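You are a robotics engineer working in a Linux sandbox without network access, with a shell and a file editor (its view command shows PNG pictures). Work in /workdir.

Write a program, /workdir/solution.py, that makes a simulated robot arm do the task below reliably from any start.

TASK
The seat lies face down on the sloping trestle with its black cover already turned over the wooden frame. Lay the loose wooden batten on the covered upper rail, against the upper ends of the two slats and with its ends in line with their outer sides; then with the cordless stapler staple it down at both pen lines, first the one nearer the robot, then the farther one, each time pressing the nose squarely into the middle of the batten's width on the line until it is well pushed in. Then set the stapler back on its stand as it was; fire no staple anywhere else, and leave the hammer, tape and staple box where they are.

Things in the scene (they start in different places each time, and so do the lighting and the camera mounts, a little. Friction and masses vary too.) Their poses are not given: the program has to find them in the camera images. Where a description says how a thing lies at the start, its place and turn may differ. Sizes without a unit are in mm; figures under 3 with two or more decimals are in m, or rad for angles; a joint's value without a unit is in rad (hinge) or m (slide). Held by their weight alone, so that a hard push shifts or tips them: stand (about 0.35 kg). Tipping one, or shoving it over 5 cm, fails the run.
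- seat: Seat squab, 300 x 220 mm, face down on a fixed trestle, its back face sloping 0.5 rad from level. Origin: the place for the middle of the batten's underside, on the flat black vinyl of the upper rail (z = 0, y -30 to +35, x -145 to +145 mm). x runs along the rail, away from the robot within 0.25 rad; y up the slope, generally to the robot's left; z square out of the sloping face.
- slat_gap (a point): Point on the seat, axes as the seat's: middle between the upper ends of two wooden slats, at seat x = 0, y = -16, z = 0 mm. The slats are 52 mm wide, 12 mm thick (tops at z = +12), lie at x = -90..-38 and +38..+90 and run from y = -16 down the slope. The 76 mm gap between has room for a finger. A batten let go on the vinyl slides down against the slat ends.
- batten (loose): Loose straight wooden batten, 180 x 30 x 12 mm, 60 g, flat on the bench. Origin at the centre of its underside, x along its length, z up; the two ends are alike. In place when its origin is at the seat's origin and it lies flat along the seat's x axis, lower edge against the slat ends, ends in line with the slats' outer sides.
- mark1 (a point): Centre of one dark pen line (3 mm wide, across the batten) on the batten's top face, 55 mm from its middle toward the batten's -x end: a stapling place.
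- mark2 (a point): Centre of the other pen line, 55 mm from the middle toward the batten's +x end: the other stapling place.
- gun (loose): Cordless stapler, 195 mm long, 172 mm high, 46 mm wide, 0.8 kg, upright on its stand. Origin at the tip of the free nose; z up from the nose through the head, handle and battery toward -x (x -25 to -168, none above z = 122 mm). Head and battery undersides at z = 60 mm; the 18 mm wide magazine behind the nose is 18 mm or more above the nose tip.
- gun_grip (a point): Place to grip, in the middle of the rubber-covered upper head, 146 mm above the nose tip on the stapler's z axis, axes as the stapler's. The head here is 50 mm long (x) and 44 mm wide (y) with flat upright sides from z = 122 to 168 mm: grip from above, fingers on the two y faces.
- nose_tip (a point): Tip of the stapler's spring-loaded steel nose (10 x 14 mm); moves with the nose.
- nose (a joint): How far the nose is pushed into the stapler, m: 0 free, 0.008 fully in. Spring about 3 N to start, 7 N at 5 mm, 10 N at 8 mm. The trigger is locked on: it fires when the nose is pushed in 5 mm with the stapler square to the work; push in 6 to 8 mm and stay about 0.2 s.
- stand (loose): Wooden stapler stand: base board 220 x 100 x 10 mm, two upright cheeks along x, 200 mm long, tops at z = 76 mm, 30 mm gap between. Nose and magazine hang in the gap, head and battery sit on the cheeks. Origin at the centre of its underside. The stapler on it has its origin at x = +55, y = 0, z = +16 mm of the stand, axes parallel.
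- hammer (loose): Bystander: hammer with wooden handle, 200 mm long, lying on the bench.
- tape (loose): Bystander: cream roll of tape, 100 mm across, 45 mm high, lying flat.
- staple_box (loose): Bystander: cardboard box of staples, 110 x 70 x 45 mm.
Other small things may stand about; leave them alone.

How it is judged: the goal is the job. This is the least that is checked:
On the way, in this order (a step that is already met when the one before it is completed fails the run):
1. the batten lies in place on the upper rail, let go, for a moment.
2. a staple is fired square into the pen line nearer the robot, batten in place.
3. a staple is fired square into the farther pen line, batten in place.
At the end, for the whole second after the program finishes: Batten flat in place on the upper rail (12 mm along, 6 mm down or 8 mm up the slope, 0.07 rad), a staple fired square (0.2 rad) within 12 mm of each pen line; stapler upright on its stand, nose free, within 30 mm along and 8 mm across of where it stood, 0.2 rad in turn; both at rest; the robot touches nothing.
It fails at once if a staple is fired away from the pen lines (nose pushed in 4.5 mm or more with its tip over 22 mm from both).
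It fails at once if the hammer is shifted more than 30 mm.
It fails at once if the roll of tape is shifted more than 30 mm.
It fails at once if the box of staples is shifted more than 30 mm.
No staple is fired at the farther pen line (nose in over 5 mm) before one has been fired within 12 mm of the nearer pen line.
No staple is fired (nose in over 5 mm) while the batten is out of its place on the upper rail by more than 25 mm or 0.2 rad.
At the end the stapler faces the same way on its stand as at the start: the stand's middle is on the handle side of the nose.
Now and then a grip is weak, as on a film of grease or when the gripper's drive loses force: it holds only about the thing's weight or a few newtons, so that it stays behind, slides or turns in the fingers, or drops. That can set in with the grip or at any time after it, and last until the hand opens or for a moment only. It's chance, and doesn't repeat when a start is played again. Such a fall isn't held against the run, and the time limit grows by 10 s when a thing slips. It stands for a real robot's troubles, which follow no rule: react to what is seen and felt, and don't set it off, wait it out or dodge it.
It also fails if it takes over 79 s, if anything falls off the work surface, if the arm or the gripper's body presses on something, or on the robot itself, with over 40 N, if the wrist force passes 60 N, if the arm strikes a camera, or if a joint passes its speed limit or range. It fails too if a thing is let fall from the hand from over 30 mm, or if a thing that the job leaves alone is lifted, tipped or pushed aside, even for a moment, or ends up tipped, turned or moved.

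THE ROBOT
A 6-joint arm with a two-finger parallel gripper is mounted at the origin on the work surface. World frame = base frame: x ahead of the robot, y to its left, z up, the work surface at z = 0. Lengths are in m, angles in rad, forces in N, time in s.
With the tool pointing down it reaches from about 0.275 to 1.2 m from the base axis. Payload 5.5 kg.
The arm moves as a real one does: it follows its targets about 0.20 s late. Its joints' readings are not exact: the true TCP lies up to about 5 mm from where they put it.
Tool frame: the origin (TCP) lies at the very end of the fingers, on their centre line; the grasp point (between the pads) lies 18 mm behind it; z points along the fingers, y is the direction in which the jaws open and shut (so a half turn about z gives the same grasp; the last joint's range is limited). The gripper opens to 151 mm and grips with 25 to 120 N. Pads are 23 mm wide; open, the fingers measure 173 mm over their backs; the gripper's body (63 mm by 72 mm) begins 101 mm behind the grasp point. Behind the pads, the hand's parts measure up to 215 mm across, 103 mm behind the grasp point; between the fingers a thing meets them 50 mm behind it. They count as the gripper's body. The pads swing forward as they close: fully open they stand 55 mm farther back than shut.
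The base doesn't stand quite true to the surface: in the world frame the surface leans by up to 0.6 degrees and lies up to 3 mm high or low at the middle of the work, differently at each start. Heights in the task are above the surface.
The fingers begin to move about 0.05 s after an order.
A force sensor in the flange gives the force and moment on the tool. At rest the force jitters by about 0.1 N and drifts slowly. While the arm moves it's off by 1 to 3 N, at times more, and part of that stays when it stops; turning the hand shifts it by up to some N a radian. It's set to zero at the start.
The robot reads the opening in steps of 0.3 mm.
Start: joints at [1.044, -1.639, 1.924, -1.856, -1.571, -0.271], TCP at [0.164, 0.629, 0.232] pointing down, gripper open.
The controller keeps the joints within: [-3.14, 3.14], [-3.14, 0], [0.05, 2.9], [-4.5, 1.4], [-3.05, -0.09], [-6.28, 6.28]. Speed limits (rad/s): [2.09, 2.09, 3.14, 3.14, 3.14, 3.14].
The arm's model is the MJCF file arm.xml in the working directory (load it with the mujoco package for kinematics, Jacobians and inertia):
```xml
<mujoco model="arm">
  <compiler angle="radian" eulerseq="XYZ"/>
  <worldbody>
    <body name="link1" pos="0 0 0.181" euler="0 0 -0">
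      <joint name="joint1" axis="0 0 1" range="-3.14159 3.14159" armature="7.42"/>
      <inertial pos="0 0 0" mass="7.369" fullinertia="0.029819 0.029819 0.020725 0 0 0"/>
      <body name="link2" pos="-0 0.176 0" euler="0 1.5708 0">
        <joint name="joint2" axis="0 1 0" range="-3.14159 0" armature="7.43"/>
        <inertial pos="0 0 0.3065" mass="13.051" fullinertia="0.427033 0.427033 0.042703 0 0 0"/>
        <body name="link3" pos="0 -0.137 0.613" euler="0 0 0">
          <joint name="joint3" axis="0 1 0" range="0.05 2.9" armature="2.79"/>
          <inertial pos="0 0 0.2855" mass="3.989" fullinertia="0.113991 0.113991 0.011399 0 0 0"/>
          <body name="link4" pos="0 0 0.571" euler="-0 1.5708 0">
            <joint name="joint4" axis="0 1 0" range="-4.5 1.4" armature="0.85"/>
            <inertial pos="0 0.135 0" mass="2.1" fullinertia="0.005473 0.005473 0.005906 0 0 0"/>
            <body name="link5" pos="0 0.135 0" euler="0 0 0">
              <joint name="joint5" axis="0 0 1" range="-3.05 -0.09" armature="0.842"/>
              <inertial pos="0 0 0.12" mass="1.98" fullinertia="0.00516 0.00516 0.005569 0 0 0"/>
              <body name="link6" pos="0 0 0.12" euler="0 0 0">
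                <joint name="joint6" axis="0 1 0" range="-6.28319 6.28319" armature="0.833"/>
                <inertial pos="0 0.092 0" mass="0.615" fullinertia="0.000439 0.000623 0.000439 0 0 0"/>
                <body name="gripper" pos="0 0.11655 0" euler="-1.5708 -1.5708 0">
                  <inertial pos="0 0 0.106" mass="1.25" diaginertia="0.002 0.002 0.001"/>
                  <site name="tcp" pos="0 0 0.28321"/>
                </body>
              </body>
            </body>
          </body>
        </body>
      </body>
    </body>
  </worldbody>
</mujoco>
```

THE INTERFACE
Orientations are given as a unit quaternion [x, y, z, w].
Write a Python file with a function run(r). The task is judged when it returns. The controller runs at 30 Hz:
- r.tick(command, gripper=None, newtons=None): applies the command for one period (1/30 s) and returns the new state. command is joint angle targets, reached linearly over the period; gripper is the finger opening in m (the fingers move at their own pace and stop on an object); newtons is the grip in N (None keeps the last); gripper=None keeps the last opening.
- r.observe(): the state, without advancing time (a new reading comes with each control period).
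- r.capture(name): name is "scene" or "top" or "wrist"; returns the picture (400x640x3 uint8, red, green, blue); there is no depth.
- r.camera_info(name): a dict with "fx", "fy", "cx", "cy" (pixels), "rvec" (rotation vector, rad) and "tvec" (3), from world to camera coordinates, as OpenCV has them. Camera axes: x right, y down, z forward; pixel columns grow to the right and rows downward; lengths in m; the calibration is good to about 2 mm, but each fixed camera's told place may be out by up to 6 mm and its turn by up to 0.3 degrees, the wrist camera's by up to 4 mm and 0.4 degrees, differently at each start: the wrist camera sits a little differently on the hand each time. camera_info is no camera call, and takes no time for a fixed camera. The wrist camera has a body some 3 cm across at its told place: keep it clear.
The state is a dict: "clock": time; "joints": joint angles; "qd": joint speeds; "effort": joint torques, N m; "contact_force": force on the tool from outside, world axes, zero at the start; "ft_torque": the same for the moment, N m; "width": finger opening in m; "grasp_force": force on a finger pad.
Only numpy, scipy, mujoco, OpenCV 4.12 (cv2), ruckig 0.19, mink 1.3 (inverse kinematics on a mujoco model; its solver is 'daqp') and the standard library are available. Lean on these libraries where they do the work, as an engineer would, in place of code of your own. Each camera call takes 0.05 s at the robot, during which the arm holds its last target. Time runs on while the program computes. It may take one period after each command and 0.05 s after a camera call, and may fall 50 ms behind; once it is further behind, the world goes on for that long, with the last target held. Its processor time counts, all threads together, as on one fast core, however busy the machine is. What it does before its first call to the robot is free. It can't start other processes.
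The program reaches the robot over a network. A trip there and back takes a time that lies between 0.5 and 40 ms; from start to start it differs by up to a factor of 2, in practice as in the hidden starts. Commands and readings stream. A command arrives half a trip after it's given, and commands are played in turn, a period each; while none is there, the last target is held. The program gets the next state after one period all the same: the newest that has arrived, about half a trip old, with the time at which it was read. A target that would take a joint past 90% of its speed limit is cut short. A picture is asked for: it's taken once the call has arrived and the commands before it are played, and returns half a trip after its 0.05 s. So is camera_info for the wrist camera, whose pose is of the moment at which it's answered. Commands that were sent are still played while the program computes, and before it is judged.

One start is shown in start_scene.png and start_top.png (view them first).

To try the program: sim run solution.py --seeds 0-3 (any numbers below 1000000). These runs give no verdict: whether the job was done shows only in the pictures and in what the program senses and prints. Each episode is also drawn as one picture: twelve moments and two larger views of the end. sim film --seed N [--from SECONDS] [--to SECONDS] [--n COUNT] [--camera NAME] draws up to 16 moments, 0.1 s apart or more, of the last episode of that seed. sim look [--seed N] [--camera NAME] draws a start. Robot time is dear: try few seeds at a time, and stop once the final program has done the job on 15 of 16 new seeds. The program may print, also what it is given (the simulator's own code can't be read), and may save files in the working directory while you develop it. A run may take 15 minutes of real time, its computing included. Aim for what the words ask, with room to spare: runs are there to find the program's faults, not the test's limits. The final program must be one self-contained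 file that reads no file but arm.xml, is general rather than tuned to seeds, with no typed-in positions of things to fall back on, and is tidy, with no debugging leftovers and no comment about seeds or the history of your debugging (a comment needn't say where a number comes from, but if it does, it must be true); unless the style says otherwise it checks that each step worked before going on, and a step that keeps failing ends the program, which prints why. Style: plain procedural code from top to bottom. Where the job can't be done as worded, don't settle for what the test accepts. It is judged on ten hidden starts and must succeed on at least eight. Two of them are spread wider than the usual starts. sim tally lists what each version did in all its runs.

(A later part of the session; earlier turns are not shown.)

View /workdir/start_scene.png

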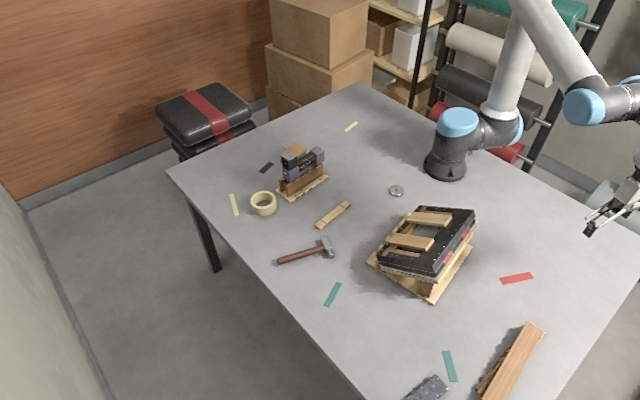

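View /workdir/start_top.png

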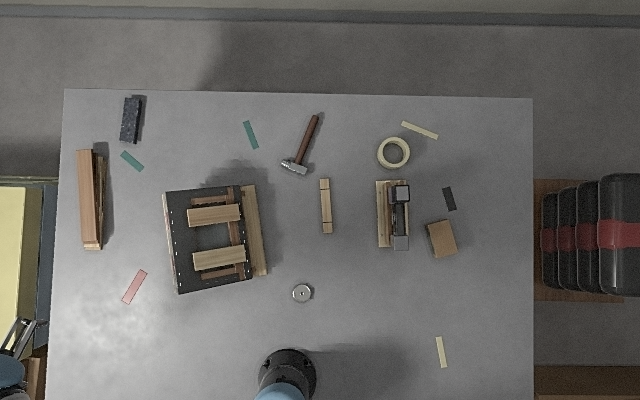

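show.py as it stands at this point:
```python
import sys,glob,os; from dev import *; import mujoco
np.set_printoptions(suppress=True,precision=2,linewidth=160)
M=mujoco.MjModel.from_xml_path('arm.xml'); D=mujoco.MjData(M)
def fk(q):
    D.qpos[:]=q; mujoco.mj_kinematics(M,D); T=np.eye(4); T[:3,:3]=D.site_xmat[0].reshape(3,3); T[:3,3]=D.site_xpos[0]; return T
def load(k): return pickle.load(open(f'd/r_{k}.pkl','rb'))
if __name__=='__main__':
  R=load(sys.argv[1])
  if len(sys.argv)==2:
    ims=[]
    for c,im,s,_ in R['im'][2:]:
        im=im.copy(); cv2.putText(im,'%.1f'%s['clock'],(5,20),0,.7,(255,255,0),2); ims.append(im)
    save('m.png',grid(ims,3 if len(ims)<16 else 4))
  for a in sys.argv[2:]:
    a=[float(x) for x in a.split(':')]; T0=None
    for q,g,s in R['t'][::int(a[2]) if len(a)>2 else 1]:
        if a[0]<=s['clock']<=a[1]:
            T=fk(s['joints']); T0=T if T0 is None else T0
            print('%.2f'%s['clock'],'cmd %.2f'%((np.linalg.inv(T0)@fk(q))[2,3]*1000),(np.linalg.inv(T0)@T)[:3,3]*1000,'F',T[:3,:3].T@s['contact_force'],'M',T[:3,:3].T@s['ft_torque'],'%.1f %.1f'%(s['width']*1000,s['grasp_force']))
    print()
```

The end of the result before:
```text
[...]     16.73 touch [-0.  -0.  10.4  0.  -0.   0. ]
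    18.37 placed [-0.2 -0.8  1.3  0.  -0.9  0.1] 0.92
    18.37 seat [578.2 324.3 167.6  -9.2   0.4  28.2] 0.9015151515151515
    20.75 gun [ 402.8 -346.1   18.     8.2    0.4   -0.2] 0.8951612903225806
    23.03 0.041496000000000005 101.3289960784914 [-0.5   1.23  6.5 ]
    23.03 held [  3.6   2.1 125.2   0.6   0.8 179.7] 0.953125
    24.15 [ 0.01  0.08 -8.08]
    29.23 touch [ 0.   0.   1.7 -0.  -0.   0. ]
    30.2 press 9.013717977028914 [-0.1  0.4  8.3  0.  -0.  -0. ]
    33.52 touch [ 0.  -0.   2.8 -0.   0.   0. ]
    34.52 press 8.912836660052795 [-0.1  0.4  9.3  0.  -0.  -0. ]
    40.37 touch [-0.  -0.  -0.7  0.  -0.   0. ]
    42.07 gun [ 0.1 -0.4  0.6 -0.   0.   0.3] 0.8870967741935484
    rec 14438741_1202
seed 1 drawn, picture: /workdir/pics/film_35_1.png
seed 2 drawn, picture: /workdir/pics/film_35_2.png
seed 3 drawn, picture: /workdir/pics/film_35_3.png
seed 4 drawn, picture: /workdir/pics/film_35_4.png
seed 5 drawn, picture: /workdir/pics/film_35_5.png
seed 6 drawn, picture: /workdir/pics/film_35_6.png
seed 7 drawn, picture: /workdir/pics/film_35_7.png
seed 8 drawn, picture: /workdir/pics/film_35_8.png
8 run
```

```bash
cd /workdir; python show.py 10816188_769; cp m.png m2.png; python show.py 11385192_790; python show.py 10816188_769 20.8:24:2; python show.py 11385192_790 8:12:3 20.7:26:3; python -c "
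import cv2,numpy as np
a=[cv2.imread(f'pics/film_35_{i}.png') for i in (3,7)]; cv2.imwrite('m3.png',np.hstack(a))"
```

View /workdir/m3.png

View /workdir/m.png

```text
20.82 cmd 0.25 [0. 0. 0.] F [0.11 1.79 0.45] M [-0.05 -0.01  0.01] 75.1 0.0
20.89 cmd 0.25 [0.06 0.08 0.11] F [0.27 2.03 0.01] M [-0.04  0.    0.02] 75.1 0.0
21.03 cmd 0.25 [0.13 0.11 0.2 ] F [ 0.47  1.66 -0.1 ] M [-0.06 -0.01  0.01] 75.1 0.0
21.10 cmd 0.25 [0.15 0.07 0.23] F [ 0.2   1.85 -0.1 ] M [-0.04  0.    0.01] 75.1 0.0
21.17 cmd 0.25 [0.12 0.11 0.26] F [0.29 1.91 0.08] M [-0.04 -0.    0.  ] 75.1 0.0
21.23 cmd 0.25 [0.13 0.09 0.23] F [0.56 1.77 0.46] M [-0.06 -0.    0.02] 67.4 0.0
21.30 cmd 0.25 [0.16 0.1  0.2 ] F [0.2  1.98 0.24] M [-0.04 -0.    0.02] 56.8 0.0
21.37 cmd 0.25 [0.13 0.11 0.23] F [0.39 1.63 0.3 ] M [-0.04  0.01  0.03] 46.1 0.0
21.43 cmd 0.25 [ 0.42  0.48 -0.39] F [-0.42  1.97 -5.45] M [ 0.19 -0.39  0.  ] 41.5 101.3
21.50 cmd 0.25 [ 0.41  0.42 -0.32] F [-0.73  2.13 -6.18] M [ 0.19 -0.43 -0.02] 41.5 101.3
21.57 cmd 0.25 [ 0.4   0.44 -0.34] F [-0.43  2.24 -6.21] M [ 0.18 -0.4  -0.01] 41.5 101.3
21.72 cmd 0.25 [0.27 0.34 0.03] F [ 1.45  3.64 -0.57] M [-0.67  0.39 -0.  ] 43.1 31.2
21.78 cmd 0.25 [0.29 0.35 0.02] F [ 1.15  3.39 -0.47] M [-0.61  0.32 -0.01] 43.4 29.2
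21.85 cmd -0.88 [0.29 0.37 0.03] F [ 1.41  3.45 -0.57] M [-0.6   0.3  -0.01] 43.4 29.0
21.92 cmd -6.39 [ 0.28  0.36 -0.01] F [1.96 4.25 1.26] M [-0.77  0.52 -0.03] 43.4 28.9
21.98 cmd -12.89 [ 0.07  0.09 -0.35] F [0.81 3.44 4.04] M [-0.59  0.17 -0.01] 43.4 28.7
22.05 cmd -16.73 [-0.17 -0.04 -2.51] F [0.89 2.91 4.94] M [-0.6  -0.01 -0.03] 43.4 28.7
22.12 cmd -16.09 [-0.15 -0.03 -6.55] F [0.28 3.58 3.28] M [-0.32 -0.04 -0.02] 43.4 27.3
22.18 cmd -14.80 [  0.01  -0.01 -10.74] F [-0.01  1.7   1.67] M [ 0.17 -0.03 -0.02] 43.4 24.1
22.25 cmd -14.75 [  0.15   0.04 -13.29] F [-0.05  0.45  1.78] M [ 0.3  -0.02 -0.02] 43.4 22.3
22.32 cmd -14.75 [  0.1    0.01 -14.16] F [0.46 1.25 2.  ] M [ 0.12  0.04 -0.03] 43.4 21.8
22.38 cmd -14.75 [  0.12   0.04 -14.43] F [0.78 1.67 2.58] M [-0.11  0.27 -0.03] 43.1 27.9
22.52 cmd -14.75 [  0.08   0.01 -14.53] F [1.31 2.35 2.27] M [-0.22  0.27 -0.03] 43.1 29.0
22.59 cmd -14.75 [  0.08   0.01 -14.57] F [1.17 2.17 2.4 ] M [-0.24  0.27 -0.02] 43.1 29.0
22.66 cmd -15.33 [  0.06   0.   -14.56] F [1.16 2.03 2.88] M [-0.24  0.27 -0.01] 43.1 29.0
22.73 cmd -18.34 [  0.06  -0.01 -14.57] F [1.18 2.25 3.04] M [-0.23  0.26 -0.03] 43.1 29.0
22.79 cmd -25.06 [ -0.04  -0.03 -14.85] F [0.73 2.26 3.06] M [-0.4   0.08 -0.02] 43.1 29.0
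22.86 cmd -36.22 [ -0.12  -0.08 -16.22] F [0.81 3.12 4.36] M [-0.54  0.02 -0.02] 42.9 29.0
22.93 cmd -49.57 [ -0.21  -0.07 -19.82] F [0.69 3.3  2.9 ] M [-0.61 -0.01 -0.01] 42.9 29.0
22.99 cmd -63.51 [ -0.27  -0.12 -26.43] F [0.92 3.6  4.47] M [-0.57 -0.02 -0.01] 42.6 29.0
23.06 cmd -76.82 [ -0.22  -0.11 -35.98] F [-0.09  2.11  3.93] M [-0.48 -0.03 -0.01] 42.0 29.0
23.12 cmd -88.30 [ -0.04  -0.03 -47.65] F [1.08 1.72 0.66] M [-0.03 -0.    0.  ] 31.7 0.0
23.19 cmd -96.88 [  0.13   0.11 -60.27] F [0.93 1.62 0.12] M [-0.04 -0.    0.02] 14.7 0.0
23.26 cmd -101.69 [  0.25   0.15 -72.52] F [ 0.35  1.37 -0.35] M [-0.05  0.    0.01] 0.5 0.0
23.32 cmd -103.55 [  0.21  -0.19 -83.3 ] F [ 1.3   3.02 -0.66] M [-0.12  0.03  0.02] 0.0 0.0
23.39 cmd -105.06 [ -0.15  -1.79 -91.66] F [ 1.49  2.64 -1.27] M [-0.18  0.05  0.02] 0.0 0.0
23.46 cmd -107.44 [ -1.13  -5.76 -97.27] F [ 1.03  2.45 -0.34] M [-0.26  0.06  0.  ] 0.0 0.0
23.52 cmd -111.37 [  -2.99  -13.17 -100.94] F [1.12 3.04 0.23] M [-0.32  0.06  0.  ] 0.0 0.0
23.59 cmd -116.18 [  -5.76  -24.54 -103.92] F [0.83 3.48 1.36] M [-0.36  0.07  0.04] 0.0 0.0
23.66 cmd -121.48 [  -9.54  -40.1  -107.09] F [ 1.54  3.37 -0.32] M [-0.41  0.06  0.02] 0.0 0.0
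23.73 cmd -127.02 [ -14.28  -59.83 -110.95] F [1.15 3.22 1.01] M [-0.41  0.04  0.02] 0.0 0.0
23.79 cmd -132.57 [ -19.77  -82.92 -115.51] F [1.64 1.6  1.46] M [-0.43  0.05  0.03] 0.0 0.0
23.86 cmd -137.99 [ -25.86 -108.56 -120.58] F [1.78 0.61 0.84] M [-0.43  0.02  0.03] 0.0 0.0
23.93 cmd -143.41 [ -32.29 -135.71 -125.9 ] F [ 0.79 -0.3  -1.2 ] M [-0.44  0.01  0.02] 0.0 0.0
23.99 cmd -148.82 [ -38.9  -163.39 -131.27] F [-0.22  3.14  0.6 ] M [-0.5   0.02  0.03] 0.0 0.0

8.07 cmd -2.04 [0. 0. 0.] F [ 2.19  4.43 -0.54] M [-0.12  0.07  0.07] 50.0 0.0
8.18 cmd -2.04 [ 0.02 -0.04 -1.31] F [2.46 4.58 0.6 ] M [-0.12  0.06  0.07] 46.1 0.0
8.28 cmd -2.04 [ 0.03 -0.04 -1.8 ] F [2.78 4.67 0.66] M [-0.13  0.07  0.07] 30.3 0.0
8.38 cmd -2.04 [ 0.29 -0.3  -2.26] F [ 3.22  4.08 -2.21] M [0.07 0.27 0.06] 27.3 41.4
8.47 cmd -3.16 [ 0.25 -0.27 -2.28] F [ 3.22  3.79 -2.29] M [0.07 0.26 0.08] 27.3 41.3
8.57 cmd -13.89 [ 0.03 -0.02 -2.39] F [2.78 4.51 1.19] M [-0.13  0.06  0.07] 29.2 12.7
8.68 cmd -27.99 [-0.25  0.3  -5.8 ] F [2.31 4.33 2.19] M [-0.12  0.04  0.05] 29.5 8.8
8.78 cmd -34.85 [ -0.23   0.25 -15.08] F [3.18 4.68 0.47] M [-0.11  0.06  0.07] 29.5 8.4
8.88 cmd -32.56 [  0.06  -0.08 -25.4 ] F [ 3.27  3.74 -0.66] M [-0.1   0.06  0.08] 29.5 8.4
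8.97 cmd -32.04 [  0.15  -0.21 -30.63] F [ 2.16  3.68 -0.13] M [-0.09  0.07  0.05] 29.5 8.4
9.07 cmd -32.04 [  0.05  -0.06 -31.7 ] F [1.87 4.24 0.72] M [-0.13  0.04  0.06] 29.5 8.4
9.25 cmd -32.19 [ -0.04   0.04 -31.95] F [2.19 4.27 1.  ] M [-0.11  0.05  0.07] 29.5 8.4
9.35 cmd -39.04 [ -0.06   0.04 -32.04] F [2.16 4.32 0.97] M [-0.11  0.05  0.06] 29.5 8.4
9.45 cmd -62.08 [ -0.23   0.24 -33.93] F [2.19 5.3  2.49] M [-0.12  0.08  0.07] 29.5 8.4
9.55 cmd -99.79 [ -0.45   0.52 -43.63] F [1.45 3.41 2.91] M [-0.11  0.05  0.06] 29.5 7.1
9.65 cmd -140.25 [ -0.4    0.45 -66.25] F [1.75 4.7  2.15] M [-0.11  0.05  0.06] 12.6 0.0
9.75 cmd -175.27 [ -0.01  -0.01 -99.24] F [2.7  3.63 2.16] M [-0.1   0.08  0.08] 0.0 0.0
9.85 cmd -197.21 [   0.38   -0.41 -135.54] F [ 1.49  2.81 -0.13] M [-0.11  0.1   0.05] 0.0 0.0
9.95 cmd -202.73 [  -0.26   -0.91 -167.49] F [ 4.58  4.   -2.75] M [-0.1   0.2   0.05] 0.0 0.0
10.05 cmd -202.98 [  -5.74   -2.08 -188.24] F [ 3.76  4.3  -1.08] M [-0.14  0.35  0.08] 0.0 0.0
10.15 cmd -205.93 [ -20.79   -4.89 -197.67] F [ 4.87  5.27 -0.34] M [-0.22  0.41  0.06] 0.0 0.0
10.25 cmd -210.39 [ -46.96   -9.9  -201.83] F [2.78 4.51 0.69] M [-0.35  0.41  0.08] 0.0 0.0
10.35 cmd -214.76 [ -82.8   -17.12 -205.66] F [1.51 6.62 2.27] M [-0.44  0.34  0.07] 0.0 0.0
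10.45 cmd -219.01 [-124.03  -25.5  -209.78] F [ 3.63  4.14 -0.89] M [-0.57  0.25  0.07] 0.0 0.0
10.55 cmd -223.24 [-166.78  -34.17 -213.99] F [ 1.99  5.73 -4.57] M [-0.72  0.25  0.05] 0.0 0.0
10.65 cmd -227.44 [-209.89  -42.9  -218.15] F [-1.91  4.17 -3.49] M [-0.88  0.28  0.06] 0.0 0.0
10.75 cmd -231.61 [-253.05  -51.64 -222.38] F [-0.5   6.07 -0.65] M [-1.05  0.26  0.06] 0.0 0.0
10.85 cmd -235.60 [-296.23  -60.39 -226.58] F [-1.99  4.19 -2.48] M [-1.2   0.22  0.05] 0.0 0.0
10.95 cmd -238.69 [-339.08  -68.95 -230.7 ] F [1.54 5.34 1.17] M [-1.28  0.14  0.06] 0.0 0.0
11.05 cmd -240.51 [-378.48  -76.77 -234.57] F [-0.74  1.47  0.45] M [-1.26  0.08  0.04] 0.0 0.0
11.15 cmd -241.24 [-409.66  -82.84 -237.62] F [-1.42  3.76  1.44] M [-1.3   0.04  0.05] 0.0 0.0
11.25 cmd -238.76 [-430.04  -86.75 -239.62] F [-2.08  2.83 -1.32] M [-1.33  0.01  0.05] 0.0 0.0
11.35 cmd -227.55 [-439.83  -88.67 -240.06] F [-0.53  2.91 -1.49] M [-1.39  0.02  0.05] 0.0 0.0
11.45 cmd -219.18 [-442.84  -89.37 -235.88] F [-0.33  3.61 -1.94] M [-1.52  0.01  0.03] 0.0 0.0
11.55 cmd -220.12 [-443.59  -89.36 -227.98] F [-0.97  4.6  -1.43] M [-1.67  0.01  0.04] 0.0 0.0
11.65 cmd -221.02 [-443.85  -89.15 -222.57] F [-0.33  4.12 -0.14] M [-1.7  -0.    0.04] 0.0 0.0
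11.75 cmd -221.02 [-443.88  -89.24 -221.29] F [-0.4   4.16 -1.26] M [-1.63  0.02  0.05] 0.0 0.0
11.92 cmd -220.87 [-443.89  -89.36 -221.06] F [-0.13  3.92 -1.14] M [-1.64  0.    0.04] 0.0 0.0

20.73 cmd 0.26 [ 0. -0.  0.] F [-0.48 10.43 -4.04] M [-2.25  0.01 -0.  ] 44.8 1.6
20.82 cmd 0.26 [ 0.39  0.09 -0.67] F [ -1.99   3.12 -10.04] M [ 0.25 -0.69 -0.  ] 41.5 100.6
20.93 cmd 0.26 [ 0.38  0.08 -0.67] F [ -2.12   3.42 -10.14] M [ 0.24 -0.65 -0.  ] 41.5 100.7
21.02 cmd 0.26 [ 0.35  0.03 -0.56] F [-0.26  4.48 -6.92] M [-0.26 -0.05 -0.13] 41.5 102.8
21.12 cmd 0.26 [ 0.33  0.05 -0.52] F [1.01 4.05 0.41] M [-0.29  0.46 -0.02] 42.0 82.5
21.30 cmd 0.26 [ 0.28 -0.05 -0.27] F [ 0.72  4.73 -4.45] M [-0.34  0.42 -0.01] 42.6 59.8
21.46 cmd 0.10 [ 0.29 -0.05 -0.29] F [ 0.67  4.62 -4.31] M [-0.31  0.42  0.01] 42.6 59.8
21.56 cmd -6.38 [ 0.28 -0.08 -0.34] F [ 1.97  4.87 -1.75] M [-0.54  0.86  0.02] 42.6 59.6
21.66 cmd -15.28 [-0.32 -0.46 -1.51] F [-0.18  2.8  10.05] M [-0.14  0.11  0.03] 41.5 103.4
21.76 cmd -16.07 [-0.84 -0.89 -6.49] F [-0.04  3.41  8.9 ] M [-0.06  0.13  0.02] 41.5 103.4
21.86 cmd -14.74 [ -0.55  -0.63 -11.99] F [0.09 3.72 6.45] M [-0.11  0.19  0.03] 41.5 103.3
21.96 cmd -14.74 [ -0.55  -0.67 -13.63] F [-0.29  3.48  8.18] M [-0.1   0.16  0.02] 41.5 103.4
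22.06 cmd -14.74 [ -0.63  -0.74 -13.83] F [-0.04  3.42  8.43] M [-0.08  0.15  0.03] 41.5 103.4
22.16 cmd -14.74 [ -0.68  -0.78 -13.85] F [-0.35  3.62  8.47] M [-0.09  0.15  0.04] 41.5 103.4
22.26 cmd -14.74 [ -0.71  -0.76 -13.89] F [0.04 3.12 8.39] M [-0.08  0.15  0.04] 41.5 103.4
22.43 cmd -14.74 [ -0.67  -0.75 -13.9 ] F [0.18 3.57 8.36] M [-0.08  0.14  0.03] 41.5 103.4
22.52 cmd -14.74 [ -0.7   -0.74 -13.9 ] F [-0.25  3.59  8.35] M [-0.1   0.14  0.03] 41.5 103.4
22.62 cmd -16.43 [ -0.69  -0.77 -13.9 ] F [-0.4   3.35  8.37] M [-0.09  0.16  0.03] 41.5 103.4
22.73 cmd -25.04 [ -0.8   -0.83 -14.3 ] F [-0.09  3.49  9.08] M [-0.08  0.15  0.02] 41.5 103.4
22.82 cmd -42.74 [ -0.91  -0.9  -17.46] F [-0.69  3.25  9.  ] M [-0.1   0.15  0.03] 41.5 103.4
22.93 cmd -63.50 [ -1.03  -1.   -26.73] F [-0.57  2.94 10.  ] M [-0.08  0.13  0.04] 41.5 103.4
23.02 cmd -82.85 [ -0.86  -0.86 -42.35] F [-0.67  3.86 11.05] M [-0.09  0.17  0.03] 41.5 103.4
23.12 cmd -96.87 [ -0.6   -0.68 -60.98] F [-0.91  3.35  8.13] M [-0.09  0.15  0.02] 41.5 103.4
23.23 cmd -102.83 [ -0.47  -0.72 -78.62] F [-0.22  2.24  6.36] M [-0.21  0.19  0.03] 41.5 103.4
23.32 cmd -105.31 [ -1.11  -2.75 -91.66] F [0.01 4.65 8.44] M [-0.42  0.29  0.04] 41.5 103.4
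23.43 cmd -109.80 [ -3.93 -10.23 -99.01] F [1.12 5.54 7.51] M [-0.66  0.34  0.03] 41.5 103.4
23.52 cmd -117.12 [  -9.8   -25.93 -103.73] F [1.27 5.22 8.29] M [-0.81  0.37  0.02] 41.5 103.4
23.62 cmd -125.65 [ -18.97  -50.7  -109.13] F [1.01 5.87 7.08] M [-0.9   0.33  0.02] 41.5 103.3
23.73 cmd -134.47 [ -30.89  -83.46 -116.29] F [-0.93  5.11  7.56] M [-0.92  0.3   0.01] 41.5 103.3
23.82 cmd -143.07 [ -44.73 -121.43 -124.52] F [-1.01  3.42  8.98] M [-0.91  0.21  0.02] 41.5 103.4
23.93 cmd -151.67 [ -59.31 -161.36 -133.09] F [-0.92  5.76  8.54] M [-1.09  0.17  0.01] 41.5 103.4
24.02 cmd -160.27 [ -74.13 -201.72 -141.63] F [-0.78  5.98  7.06] M [-1.3   0.16  0.02] 41.5 103.4
24.12 cmd -168.87 [ -88.96 -242.15 -150.24] F [-0.13  7.74  7.81] M [-1.55  0.16  0.  ] 41.5 103.4
24.23 cmd -177.47 [-103.81 -282.6  -158.81] F [0.89 6.49 5.58] M [-1.77  0.16 -0.01] 41.5 103.4
24.32 cmd -186.07 [-118.65 -323.07 -167.4 ] F [-0.08  6.13  5.14] M [-2.    0.17  0.  ] 41.5 103.4
24.43 cmd -194.66 [-133.55 -363.58 -175.93] F [0.31 7.52 6.42] M [-2.22  0.17 -0.01] 41.5 103.4
24.52 cmd -202.51 [-148.38 -403.99 -184.45] F [0.11 8.04 5.96] M [-2.43  0.14 -0.02] 41.5 103.5
24.62 cmd -208.66 [-162.87 -443.36 -192.8 ] F [-2.99  6.42  6.36] M [-2.44  0.08 -0.  ] 41.5 103.5
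24.73 cmd -212.57 [-176.02 -478.77 -200.29] F [-1.51  6.9   7.15] M [-2.43  0.03 -0.  ] 41.5 103.5
24.82 cmd -213.81 [-186.57 -506.92 -206.28] F [-2.48  4.89  6.78] M [-2.5  -0.06 -0.02] 41.5 103.5
24.93 cmd -208.60 [-193.87 -526.24 -210.19] F [-1.01  5.86  6.9 ] M [-2.59 -0.06 -0.  ] 41.5 103.5
25.02 cmd -195.56 [-197.77 -537.78 -210.57] F [-1.39  7.33  5.33] M [-2.82 -0.    0.  ] 41.5 103.5
25.12 cmd -180.48 [-199.34 -545.38 -204.93] F [-0.95  7.7   5.18] M [-3.03  0.09 -0.03] 41.5 103.5
25.23 cmd -167.29 [-199.89 -552.46 -194.  ] F [0.27 7.64 5.25] M [-3.19  0.15 -0.03] 41.5 103.5
25.32 cmd -159.48 [-200.37 -559.82 -180.96] F [-0.17  7.6   7.13] M [-3.22  0.17 -0.06] 41.5 103.5
25.43 cmd -158.79 [-200.85 -566.18 -169.32] F [0.16 8.32 7.22] M [-3.22  0.17 -0.02] 41.5 103.5
25.52 cmd -159.93 [-201.19 -570.02 -162.35] F [-0.14  7.66  7.05] M [-3.21  0.15 -0.03] 41.5 103.5
25.62 cmd -160.05 [-201.2  -571.39 -159.86] F [-0.12  7.89  6.22] M [-3.22  0.17 -0.02] 41.5 103.5
25.73 cmd -160.05 [-201.11 -571.69 -159.37] F [-0.29  8.19  5.89] M [-3.24  0.19 -0.03] 41.5 103.5
25.82 cmd -160.05 [-201.04 -571.77 -159.31] F [-0.48  8.23  6.  ] M [-3.24  0.16 -0.03] 41.5 103.5
25.93 cmd -160.05 [-201.04 -571.78 -159.26] F [-0.23  8.39  5.99] M [-3.24  0.16 -0.02] 41.5 103.5
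```

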